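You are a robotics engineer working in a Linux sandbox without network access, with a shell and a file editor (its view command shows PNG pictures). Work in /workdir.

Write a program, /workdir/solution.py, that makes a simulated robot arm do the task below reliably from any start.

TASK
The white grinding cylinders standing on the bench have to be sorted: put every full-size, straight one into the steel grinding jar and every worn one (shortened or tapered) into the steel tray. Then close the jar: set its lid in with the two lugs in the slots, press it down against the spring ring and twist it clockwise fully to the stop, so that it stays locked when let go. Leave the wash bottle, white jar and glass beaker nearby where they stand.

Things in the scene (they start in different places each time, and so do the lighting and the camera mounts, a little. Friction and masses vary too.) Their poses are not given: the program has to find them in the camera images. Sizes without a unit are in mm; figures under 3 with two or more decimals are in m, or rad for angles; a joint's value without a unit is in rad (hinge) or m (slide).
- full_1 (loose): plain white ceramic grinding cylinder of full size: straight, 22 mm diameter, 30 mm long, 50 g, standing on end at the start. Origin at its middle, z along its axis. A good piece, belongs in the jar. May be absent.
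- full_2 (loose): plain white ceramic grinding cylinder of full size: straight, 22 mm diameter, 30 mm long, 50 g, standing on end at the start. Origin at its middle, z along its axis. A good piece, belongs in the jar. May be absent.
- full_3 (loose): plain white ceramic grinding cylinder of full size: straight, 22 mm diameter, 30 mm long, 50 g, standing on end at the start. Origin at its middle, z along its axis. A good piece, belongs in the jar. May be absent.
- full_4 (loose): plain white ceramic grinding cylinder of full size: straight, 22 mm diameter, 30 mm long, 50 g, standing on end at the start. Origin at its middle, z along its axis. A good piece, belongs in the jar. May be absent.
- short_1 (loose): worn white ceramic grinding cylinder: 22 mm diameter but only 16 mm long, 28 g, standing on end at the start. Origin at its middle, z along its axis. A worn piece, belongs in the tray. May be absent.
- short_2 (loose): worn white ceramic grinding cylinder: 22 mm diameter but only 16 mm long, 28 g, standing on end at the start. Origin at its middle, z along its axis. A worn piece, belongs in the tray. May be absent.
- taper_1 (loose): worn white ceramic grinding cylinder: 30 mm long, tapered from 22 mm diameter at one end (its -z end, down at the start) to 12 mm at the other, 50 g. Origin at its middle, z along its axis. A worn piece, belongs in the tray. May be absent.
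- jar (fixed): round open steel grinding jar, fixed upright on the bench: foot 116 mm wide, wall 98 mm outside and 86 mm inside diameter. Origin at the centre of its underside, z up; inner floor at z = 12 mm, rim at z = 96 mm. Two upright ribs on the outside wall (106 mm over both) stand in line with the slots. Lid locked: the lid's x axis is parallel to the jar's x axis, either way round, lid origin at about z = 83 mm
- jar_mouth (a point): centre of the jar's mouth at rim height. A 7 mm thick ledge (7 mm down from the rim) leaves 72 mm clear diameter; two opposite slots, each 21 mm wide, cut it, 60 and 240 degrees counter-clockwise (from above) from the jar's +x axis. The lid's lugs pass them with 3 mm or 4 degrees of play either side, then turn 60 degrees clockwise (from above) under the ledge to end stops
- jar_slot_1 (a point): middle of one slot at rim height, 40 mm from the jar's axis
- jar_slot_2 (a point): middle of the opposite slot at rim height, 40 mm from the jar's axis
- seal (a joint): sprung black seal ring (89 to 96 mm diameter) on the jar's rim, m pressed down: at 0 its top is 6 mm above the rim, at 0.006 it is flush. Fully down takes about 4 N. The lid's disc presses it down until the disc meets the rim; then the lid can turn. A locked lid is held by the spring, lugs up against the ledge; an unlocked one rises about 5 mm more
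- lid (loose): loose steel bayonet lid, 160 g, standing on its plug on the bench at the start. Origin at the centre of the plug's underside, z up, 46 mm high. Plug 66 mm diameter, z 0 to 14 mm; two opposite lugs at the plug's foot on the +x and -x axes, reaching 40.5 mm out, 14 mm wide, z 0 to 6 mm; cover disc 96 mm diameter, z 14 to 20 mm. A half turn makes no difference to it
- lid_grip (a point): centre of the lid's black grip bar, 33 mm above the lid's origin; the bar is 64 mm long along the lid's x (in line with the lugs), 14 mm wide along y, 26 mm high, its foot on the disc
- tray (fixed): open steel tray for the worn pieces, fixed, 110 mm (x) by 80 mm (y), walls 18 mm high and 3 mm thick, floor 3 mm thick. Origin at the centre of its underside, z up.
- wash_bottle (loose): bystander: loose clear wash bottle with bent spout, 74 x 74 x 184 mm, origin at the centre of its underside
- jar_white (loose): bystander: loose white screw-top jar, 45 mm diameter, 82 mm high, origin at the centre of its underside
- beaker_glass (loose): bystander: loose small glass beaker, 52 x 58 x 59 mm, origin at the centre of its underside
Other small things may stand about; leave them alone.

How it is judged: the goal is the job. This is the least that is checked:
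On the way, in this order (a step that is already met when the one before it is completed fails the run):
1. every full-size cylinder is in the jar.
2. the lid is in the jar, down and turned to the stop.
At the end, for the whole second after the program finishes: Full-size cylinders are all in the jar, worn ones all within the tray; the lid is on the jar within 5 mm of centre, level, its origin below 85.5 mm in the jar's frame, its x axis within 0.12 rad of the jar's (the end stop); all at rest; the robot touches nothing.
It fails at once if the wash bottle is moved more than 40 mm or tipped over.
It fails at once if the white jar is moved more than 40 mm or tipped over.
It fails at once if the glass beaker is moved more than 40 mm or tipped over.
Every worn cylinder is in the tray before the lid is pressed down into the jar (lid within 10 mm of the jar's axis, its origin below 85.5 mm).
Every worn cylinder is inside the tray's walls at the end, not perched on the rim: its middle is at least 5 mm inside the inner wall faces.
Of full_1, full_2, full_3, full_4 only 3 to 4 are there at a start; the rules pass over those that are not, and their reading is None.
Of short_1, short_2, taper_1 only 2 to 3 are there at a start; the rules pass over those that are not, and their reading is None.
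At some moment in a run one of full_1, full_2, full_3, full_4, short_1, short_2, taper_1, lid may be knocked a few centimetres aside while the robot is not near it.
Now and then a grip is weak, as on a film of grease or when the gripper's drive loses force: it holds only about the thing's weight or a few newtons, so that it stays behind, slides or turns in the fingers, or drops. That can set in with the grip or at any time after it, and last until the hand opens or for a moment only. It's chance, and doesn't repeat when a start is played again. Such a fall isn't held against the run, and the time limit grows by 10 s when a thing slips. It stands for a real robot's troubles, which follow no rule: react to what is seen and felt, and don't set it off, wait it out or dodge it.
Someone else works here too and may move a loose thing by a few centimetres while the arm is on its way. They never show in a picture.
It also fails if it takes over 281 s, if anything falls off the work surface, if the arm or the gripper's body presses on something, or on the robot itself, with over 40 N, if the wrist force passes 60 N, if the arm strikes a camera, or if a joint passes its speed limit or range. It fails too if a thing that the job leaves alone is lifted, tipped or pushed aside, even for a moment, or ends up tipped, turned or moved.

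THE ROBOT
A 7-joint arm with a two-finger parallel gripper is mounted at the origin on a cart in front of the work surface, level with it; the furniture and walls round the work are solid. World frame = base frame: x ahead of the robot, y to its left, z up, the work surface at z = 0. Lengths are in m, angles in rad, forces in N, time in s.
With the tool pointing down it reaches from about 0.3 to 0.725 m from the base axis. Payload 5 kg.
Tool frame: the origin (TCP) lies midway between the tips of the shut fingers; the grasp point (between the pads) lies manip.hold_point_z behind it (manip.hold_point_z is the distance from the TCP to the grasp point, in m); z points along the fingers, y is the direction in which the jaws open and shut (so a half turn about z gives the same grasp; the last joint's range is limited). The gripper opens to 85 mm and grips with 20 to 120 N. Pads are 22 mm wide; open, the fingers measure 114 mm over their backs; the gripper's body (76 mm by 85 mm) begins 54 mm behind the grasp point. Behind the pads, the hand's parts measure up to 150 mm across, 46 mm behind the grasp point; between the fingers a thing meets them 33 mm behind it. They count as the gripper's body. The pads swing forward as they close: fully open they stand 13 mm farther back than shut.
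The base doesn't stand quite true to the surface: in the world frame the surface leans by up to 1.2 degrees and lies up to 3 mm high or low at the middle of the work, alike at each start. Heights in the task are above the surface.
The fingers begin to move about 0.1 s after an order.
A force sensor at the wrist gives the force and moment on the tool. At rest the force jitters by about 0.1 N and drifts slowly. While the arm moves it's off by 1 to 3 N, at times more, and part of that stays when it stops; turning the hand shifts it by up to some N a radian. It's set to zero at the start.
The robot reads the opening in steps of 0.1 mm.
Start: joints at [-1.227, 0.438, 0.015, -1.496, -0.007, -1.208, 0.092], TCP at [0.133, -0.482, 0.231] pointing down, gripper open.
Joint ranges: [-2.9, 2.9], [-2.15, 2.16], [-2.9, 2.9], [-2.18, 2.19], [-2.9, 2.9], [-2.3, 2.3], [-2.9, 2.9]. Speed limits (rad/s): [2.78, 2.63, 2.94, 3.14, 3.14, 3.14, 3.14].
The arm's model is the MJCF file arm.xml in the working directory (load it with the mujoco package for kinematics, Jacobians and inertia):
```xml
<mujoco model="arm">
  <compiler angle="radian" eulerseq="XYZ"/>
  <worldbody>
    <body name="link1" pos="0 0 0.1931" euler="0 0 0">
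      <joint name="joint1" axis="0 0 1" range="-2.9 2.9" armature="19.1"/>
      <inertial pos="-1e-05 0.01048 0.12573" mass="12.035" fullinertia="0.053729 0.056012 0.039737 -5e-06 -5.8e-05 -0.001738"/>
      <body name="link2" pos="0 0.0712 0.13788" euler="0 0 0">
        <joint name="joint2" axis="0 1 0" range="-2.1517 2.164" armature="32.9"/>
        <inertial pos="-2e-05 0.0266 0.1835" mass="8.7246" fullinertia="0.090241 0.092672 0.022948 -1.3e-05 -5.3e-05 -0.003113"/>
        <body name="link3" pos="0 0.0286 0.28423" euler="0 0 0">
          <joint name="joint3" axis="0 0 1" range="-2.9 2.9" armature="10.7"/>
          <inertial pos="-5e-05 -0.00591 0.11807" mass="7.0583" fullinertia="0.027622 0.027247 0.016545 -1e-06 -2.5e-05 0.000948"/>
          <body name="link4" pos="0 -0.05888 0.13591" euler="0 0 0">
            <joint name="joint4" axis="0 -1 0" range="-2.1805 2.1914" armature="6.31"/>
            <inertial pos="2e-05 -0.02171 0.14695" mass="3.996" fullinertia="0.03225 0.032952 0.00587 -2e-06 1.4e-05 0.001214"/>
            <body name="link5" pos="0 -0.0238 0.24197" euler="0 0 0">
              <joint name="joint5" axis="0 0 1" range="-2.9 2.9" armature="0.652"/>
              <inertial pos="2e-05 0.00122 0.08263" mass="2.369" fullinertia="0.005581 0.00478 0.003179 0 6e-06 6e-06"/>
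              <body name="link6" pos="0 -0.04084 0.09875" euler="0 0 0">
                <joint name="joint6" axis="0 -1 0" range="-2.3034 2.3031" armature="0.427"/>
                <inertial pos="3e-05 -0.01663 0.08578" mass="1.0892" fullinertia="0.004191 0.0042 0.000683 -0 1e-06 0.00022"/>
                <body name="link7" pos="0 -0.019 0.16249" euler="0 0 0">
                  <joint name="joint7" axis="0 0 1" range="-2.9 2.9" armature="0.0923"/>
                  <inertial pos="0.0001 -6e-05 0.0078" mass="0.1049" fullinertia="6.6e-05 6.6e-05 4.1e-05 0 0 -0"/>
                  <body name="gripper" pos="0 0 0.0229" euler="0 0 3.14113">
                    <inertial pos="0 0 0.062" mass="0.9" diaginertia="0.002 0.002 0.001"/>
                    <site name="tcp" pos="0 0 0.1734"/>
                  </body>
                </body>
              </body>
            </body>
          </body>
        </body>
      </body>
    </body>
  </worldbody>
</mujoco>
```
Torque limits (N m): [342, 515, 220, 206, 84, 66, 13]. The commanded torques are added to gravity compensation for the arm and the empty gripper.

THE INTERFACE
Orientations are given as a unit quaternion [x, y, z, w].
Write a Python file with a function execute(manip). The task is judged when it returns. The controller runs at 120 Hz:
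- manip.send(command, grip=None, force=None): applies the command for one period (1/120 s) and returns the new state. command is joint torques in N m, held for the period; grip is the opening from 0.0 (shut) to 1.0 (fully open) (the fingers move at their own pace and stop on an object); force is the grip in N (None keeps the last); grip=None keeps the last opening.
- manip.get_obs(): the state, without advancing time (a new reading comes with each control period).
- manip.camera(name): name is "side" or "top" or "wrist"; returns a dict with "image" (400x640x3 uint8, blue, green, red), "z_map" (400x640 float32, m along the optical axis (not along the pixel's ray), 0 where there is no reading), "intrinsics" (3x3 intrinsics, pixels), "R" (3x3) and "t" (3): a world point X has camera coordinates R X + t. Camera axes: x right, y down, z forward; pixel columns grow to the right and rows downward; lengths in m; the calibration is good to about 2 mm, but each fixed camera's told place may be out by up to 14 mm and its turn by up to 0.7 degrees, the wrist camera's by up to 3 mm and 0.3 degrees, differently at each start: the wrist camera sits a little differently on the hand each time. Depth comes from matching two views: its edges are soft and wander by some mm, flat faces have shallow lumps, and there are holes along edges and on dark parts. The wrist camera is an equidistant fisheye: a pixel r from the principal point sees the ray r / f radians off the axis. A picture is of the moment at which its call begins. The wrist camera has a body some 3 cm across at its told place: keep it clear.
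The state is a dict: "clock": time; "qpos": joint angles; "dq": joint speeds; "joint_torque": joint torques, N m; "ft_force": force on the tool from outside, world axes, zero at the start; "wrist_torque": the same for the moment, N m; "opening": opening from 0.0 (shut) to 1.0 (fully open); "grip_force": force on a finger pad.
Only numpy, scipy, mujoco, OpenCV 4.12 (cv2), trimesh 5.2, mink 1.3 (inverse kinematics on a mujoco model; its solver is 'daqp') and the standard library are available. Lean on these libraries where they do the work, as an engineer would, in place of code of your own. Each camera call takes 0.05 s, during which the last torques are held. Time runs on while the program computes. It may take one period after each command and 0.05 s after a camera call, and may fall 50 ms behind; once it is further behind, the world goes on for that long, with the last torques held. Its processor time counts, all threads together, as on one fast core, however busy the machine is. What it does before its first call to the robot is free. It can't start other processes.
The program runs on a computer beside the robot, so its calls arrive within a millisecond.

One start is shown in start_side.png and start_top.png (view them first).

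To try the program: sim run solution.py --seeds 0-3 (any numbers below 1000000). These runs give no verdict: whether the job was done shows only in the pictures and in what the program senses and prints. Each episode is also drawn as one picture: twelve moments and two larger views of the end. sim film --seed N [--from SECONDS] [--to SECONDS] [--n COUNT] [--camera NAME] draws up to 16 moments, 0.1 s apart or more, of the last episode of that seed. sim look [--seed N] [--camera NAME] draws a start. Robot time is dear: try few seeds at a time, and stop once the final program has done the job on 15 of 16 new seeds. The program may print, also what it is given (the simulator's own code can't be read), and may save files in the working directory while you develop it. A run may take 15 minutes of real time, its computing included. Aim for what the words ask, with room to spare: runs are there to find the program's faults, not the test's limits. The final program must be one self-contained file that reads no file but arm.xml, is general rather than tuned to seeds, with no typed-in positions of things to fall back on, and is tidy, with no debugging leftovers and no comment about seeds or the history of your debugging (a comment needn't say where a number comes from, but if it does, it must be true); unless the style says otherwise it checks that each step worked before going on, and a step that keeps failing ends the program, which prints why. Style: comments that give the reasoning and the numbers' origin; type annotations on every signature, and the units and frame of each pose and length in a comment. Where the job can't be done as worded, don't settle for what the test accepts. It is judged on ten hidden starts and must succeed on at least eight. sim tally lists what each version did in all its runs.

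```bash
cd /workdir; ls -la; sim --help; nproc; python -V
```

View /workdir/start_side.png

View /workdir/start_top.png

```text
total 780
drwxr-xr-x  3 agent agent   4096 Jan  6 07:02 .
drwxr-xr-x 23 root  root    4096 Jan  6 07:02 ..
-rw-r--r--  1 agent agent   2420 Jan  1  1970 arm.xml
drwxr-xr-x  2 agent agent   4096 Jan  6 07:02 pics
-rw-r--r--  1 agent agent 456555 Jan  1  1970 start_side.png
-rw-r--r--  1 agent agent 321665 Jan  1  1970 start_top.png
usage: sim [-h] {run,look,film,tally} ...

positional arguments:
  {run,look,film,tally}

options:
  -h, --help            show this help message and exit
4
Python 3.13.15
```

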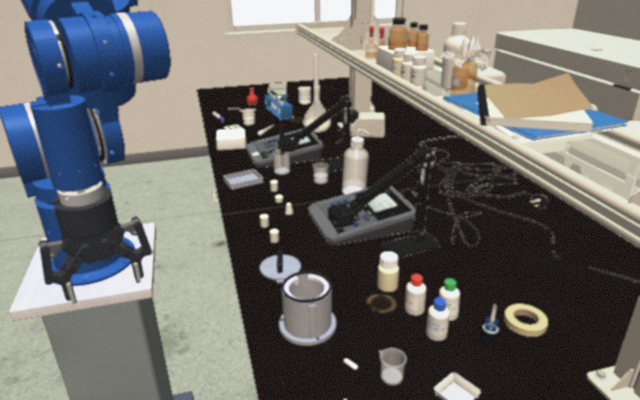

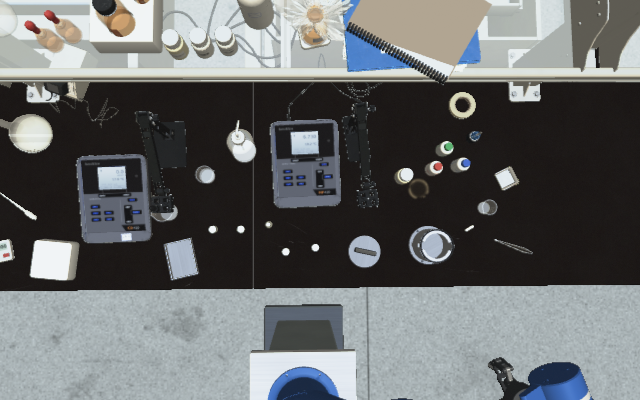

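```bash
cd /workdir; for c in run look film tally; do sim $c --help; done; ls pics; sim tally; for s in 1 2 3 4 5 6; do sim look --seed $s --camera top; done; ls pics
```

```text
usage: sim run [-h] [--seeds SEEDS] [--film] program

positional arguments:
  program

options:
  -h, --help     show this help message and exit
  --seeds SEEDS
  --film
usage: sim look [-h] [--seed SEED] [--camera CAMERA]

options:
  -h, --help       show this help message and exit
  --seed SEED
  --camera CAMERA
usage: sim film [-h] [--seed SEED] [--from START] [--to STOP] [--n N]
                [--camera CAMERA]

options:
  -h, --help       show this help message and exit
  --seed SEED
  --from START
  --to STOP
  --n N
  --camera CAMERA
usage: sim tally [-h] [program]

positional arguments:
  program

options:
  -h, --help  show this help message and exit
no runs yet
picture: /workdir/pics/look_1.png
picture: /workdir/pics/look_2.png
picture: /workdir/pics/look_3.png
picture: /workdir/pics/look_4.png
picture: /workdir/pics/look_5.png
picture: /workdir/pics/look_6.png
look_1.png
look_2.png
look_3.png
look_4.png
look_5.png
look_6.png
```

```bash
cd /workdir; python -c "
import cv2,numpy as np
ims=[cv2.imread(f'pics/look_{i}.png') for i in range(1,7)]
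print(ims[0].shape)
cv2.imwrite('m.png',np.vstack([np.hstack(ims[i:i+2]) for i in (0,2,4)]))"
mkdir -p dev; cat > dev/cap0.py <<'E'
import numpy as np, pickle, time
def execute(manip):
    o=manip.get_obs(); print(o, manip.hold_point_z, [a for a in dir(manip) if not a.startswith('_')])
    d={n:manip.camera(n) for n in ('top','side','wrist')}
    for n in d: print(n,d[n]['intrinsics'],d[n]['R'],d[n]['t'],-d[n]['R'].T@d[n]['t'], list(d[n]))
    d['obs']=o
    print(manip.get_obs())
    pickle.dump(d,open('/workdir/dev/cap0_%d.pkl'%int(time.time()*1000),'wb'))
E
sim run dev/cap0.py --seeds 0-1; ls dev
```

View /workdir/m.png

```text
(400, 640, 3)
seed 0: ran (1.52 s, 0.07 s of it while the program computed)
  peaks (forces smoothed over 0.04 s; joint_speed as a share of its limit): {'wrist_N': 0.02, 'joint_speed': 0.0}
  printed:
    {'clock': 0.0, 'qpos': array([-1.22669734,  0.43813303,  0.01508474, -1.49681494, -0.00671561,
           -1.20800404,  0.09170202]), 'dq': array([-6.04921994e-04, -2.50746448e-04, -4.98398012e-04, -2.04920377e-05,
            2.84579754e-04,  9.28757638e-04,  9.14458304e-05]), 'joint_torque': array([-2.41852095e-01, -5.19273735e+01, -3.42027673e+00,  1.89870478e+01,
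           -1.10942813e+00,  1.56818732e-02,  1.30502916e-02]), 'ft_force': array([0., 0., 0.]), 'wrist_torque': array([-0.00310062, -0.00200559, -0.00466382]), 'grip_force': 0.0, 'opening': 1.0003278688524588} 0.0187 ['Unreachable', 'camera', 'get_obs', 'hold_point_z', 'send']
    top [[457.31224208   0.         313.34930618]
     [  0.         457.31224208 199.59381505]
     [  0.           0.           1.        ]] [[-0.00299991 -0.99997886 -0.00576969]
     [-0.99833235  0.0033275  -0.05763206]
     [ 0.05765004  0.00558717 -0.99832122]] [-1.13926593e-03  6.13869147e-01  1.36971511e+00] [ 0.53387787 -0.01083473  1.40278763] ['image', 'z_map', 'intrinsics', 'R', 't']
    side [[490.4465505    0.         314.78871086]
     [  0.         490.4465505  195.62600896]
     [  0.           0.           1.        ]] [[ 0.96288611 -0.26837512 -0.02872511]
     [-0.14503011 -0.42469448 -0.89364471]
     [ 0.22763261  0.86464408 -0.44785489]] [-0.56910771  0.14929882  1.23910548] [ 0.28757791 -1.16071318  0.67201187] ['image', 'z_map', 'intrinsics', 'R', 't']
    wrist [[329.56593017   0.         318.34232658]
     [  0.         329.56593017 198.22528036]
     [  0.           0.           1.        ]] [[-0.96407337 -0.26563392  0.00107503]
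     [-0.25195145  0.9156824   0.3131233 ]
     [-0.08416055  0.30160298 -0.94971187]] [0.01801444 0.43264833 0.53612842] [ 0.17149448 -0.55308115  0.37367588] ['image', 'z_map', 'intrinsics', 'R', 't']
    {'clock': 0.2167, 'qpos': array([-1.22669709,  0.4381316 ,  0.01508312, -1.49681693, -0.00671605,
           -1.2080025 ,  0.09170083]), 'dq': array([-2.03119961e-04,  5.27496902e-06, -1.30718682e-04, -1.45549665e-04,
            6.55844302e-04,  3.18496628e-04,  1.94298364e-04]), 'joint_torque': array([-2.25408351e-01, -5.19469974e+01, -3.42277414e+00,  1.90319920e+01,
           -1.11350864e+00,  1.43187289e-02, -5.87008122e-05]), 'ft_force': array([-0.02823703,  0.02403282,  0.00012996]), 'wrist_torque': array([-0.00228534, -0.00675631,  0.00415238]), 'grip_force': 0.0, 'opening': 1.0003278688524588}
seed 1: ran (1.54 s, 0.09 s of it while the program computed)
  peaks (forces smoothed over 0.04 s; joint_speed as a share of its limit): {'wrist_N': 0.02, 'joint_speed': 0.0}
  printed:
    {'clock': 0.0, 'qpos': array([-1.22669604,  0.43813422,  0.01508293, -1.49681623, -0.00671525,
           -1.20800061,  0.09169946]), 'dq': array([-5.17050914e-04, -2.75853664e-05,  6.48050894e-04,  4.99348963e-04,
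            3.60008882e-04,  4.72638130e-04,  2.63601293e-04]), 'joint_torque': array([-2.39955217e-01, -5.19132590e+01, -3.41349134e+00,  1.90038496e+01,
           -1.09685504e+00,  2.11028589e-02,  1.28292953e-02]), 'ft_force': array([0., 0., 0.]), 'wrist_torque': array([ 0.00460231, -0.01052986,  0.00311537]), 'grip_force': 0.0, 'opening': 1.0003278688524588} 0.0187 ['Unreachable', 'camera', 'get_obs', 'hold_point_z', 'send']
    top [[457.31224208   0.         313.34930618]
     [  0.         457.31224208 199.59381505]
     [  0.           0.           1.        ]] [[-0.01902017 -0.99980106 -0.00600646]
     [-0.99924772  0.01921203 -0.03368809]
     [ 0.03379679  0.00536119 -0.99941435]] [-1.07456129e-04  5.70612559e-01  1.37348162e+00] [ 0.52376199 -0.01843355  1.39189943] ['image', 'z_map', 'intrinsics', 'R', 't']
    side [[490.4465505    0.         314.78871086]
     [  0.         490.4465505  195.62600896]
     [  0.           0.           1.        ]] [[ 0.96650982 -0.25626515 -0.01367288]
     [-0.13480988 -0.46165987 -0.87675336]
     [ 0.21836911  0.84923397 -0.48074587]] [-0.58205768  0.1175612   1.25033318] [ 0.30537873 -1.15671322  0.69620629] ['image', 'z_map', 'intrinsics', 'R', 't']
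    wrist [[329.56593017   0.         318.34232658]
     [  0.         329.56593017 198.22528036]
     [  0.           0.           1.        ]] [[-0.96407332 -0.2656341   0.00107518]
     [-0.25195153  0.91568221  0.31312381]
     [-0.08416088  0.30160342 -0.94971171]] [0.01801321 0.43264823 0.53612707] [ 0.17149337 -0.55308112  0.37367433] ['image', 'z_map', 'intrinsics', 'R', 't']
    {'clock': 0.2417, 'qpos': array([-1.22669666,  0.43813288,  0.01508249, -1.49681287, -0.00671219,
           -1.20799955,  0.0917002 ]), 'dq': array([ 2.08077287e-04,  5.70632753e-04,  4.12284386e-04, -9.66275462e-05,
            1.42166497e-04,  3.17582426e-04,  1.21646397e-04]), 'joint_torque': array([-2.30672600e-01, -5.19810312e+01, -3.42272960e+00,  1.90098340e+01,
           -1.09313682e+00,  2.11496866e-02,  1.07818625e-02]), 'ft_force': array([0.00727646, 0.03548729, 0.03910048]), 'wrist_torque': array([-0.0045131 , -0.01027428, -0.00350156]), 'grip_force': 0.0, 'opening': 1.0003278688524588}
2 run
cap0.py
cap0_1799219093137.pkl
cap0_1799219094549.pkl
```

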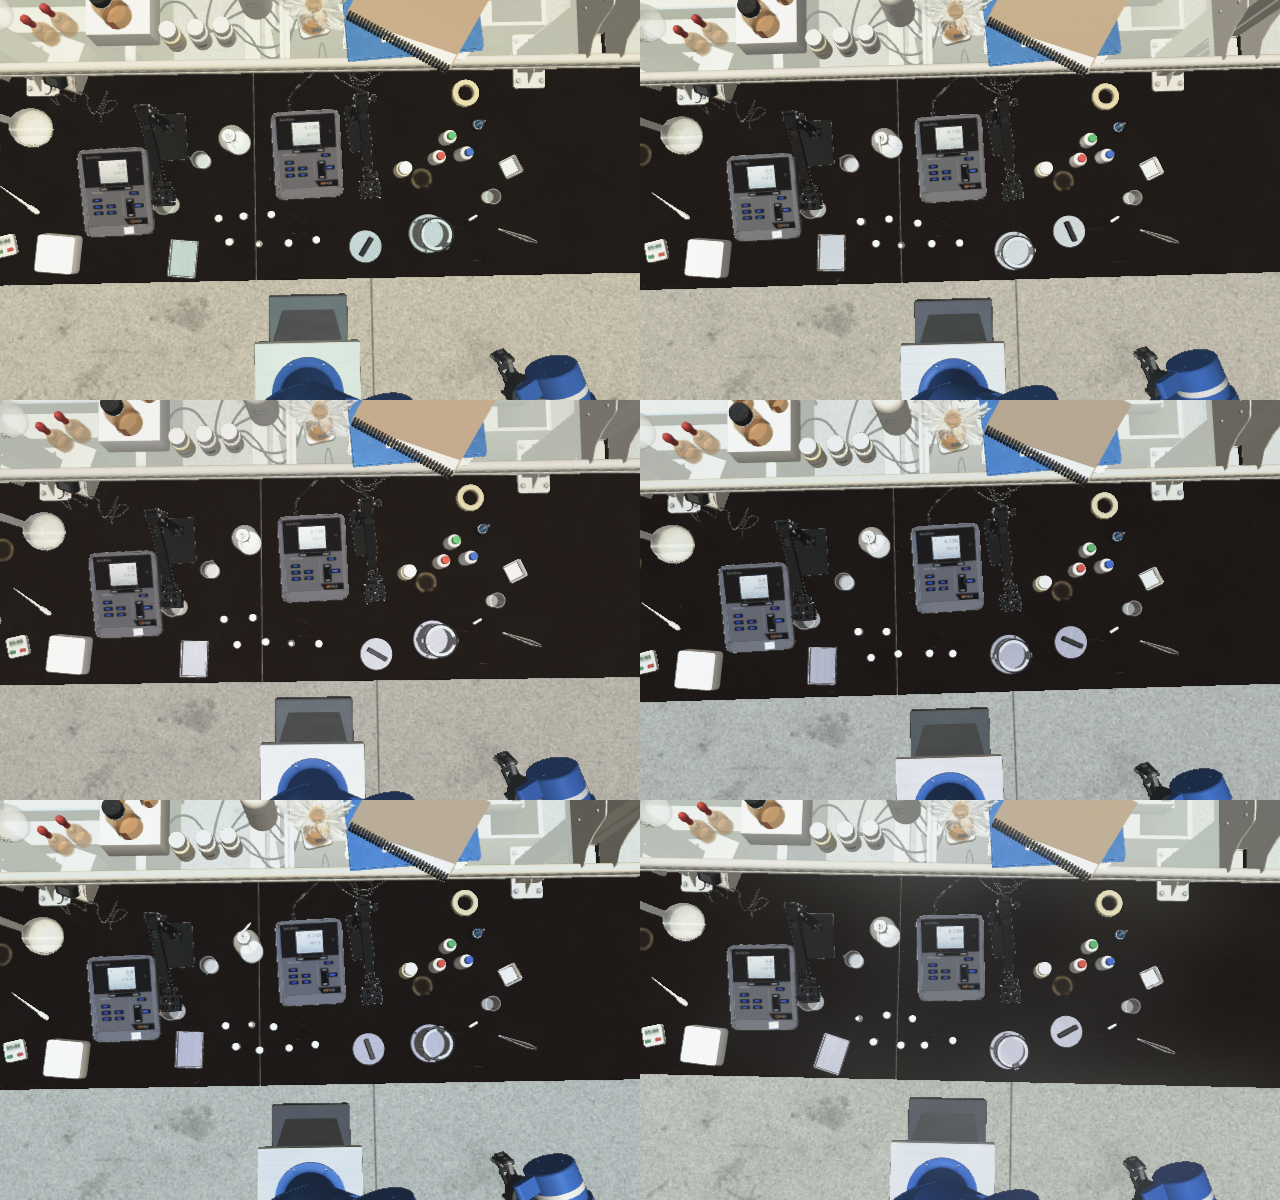

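```bash
cd /workdir; cat > dev/v0.py <<'E'
import pickle,glob,cv2,numpy as np
d=pickle.load(open(sorted(glob.glob('dev/cap0_*'))[0],'rb'))
rows=[]
for n in ('top','side','wrist'):
    c=d[n];K=c['intrinsics'];z=c['z_map']
    v,u=np.mgrid[:400,:640];x=(u-K[0,2])/K[0,0];y=(v-K[1,2])/K[1,1]
    if n=='wrist':
        r=np.hypot(x,y);s=np.tan(r)/r;x=x*s;y=y*s
    P=(np.dstack([x*z,y*z,z])-c['t'])@c['R']
    h=cv2.applyColorMap(np.clip((P[...,2]+.02)/(.15 if n!='wrist' else .4)*255,0,255).astype('u1'),cv2.COLORMAP_TURBO);h[z==0]=0
    rows.append(np.hstack([c['image'],h]))
    if n=='top':
        cv2.imwrite('m2.png',cv2.resize(np.vstack([c['image'][130:300,140:500],h[130:300,140:500]]),None,fx=4,fy=4,interpolation=cv2.INTER_NEAREST))
cv2.imwrite('m.png',np.vstack(rows))
E
python dev/v0.py
```

View /workdir/m.png

View /workdir/m2.png

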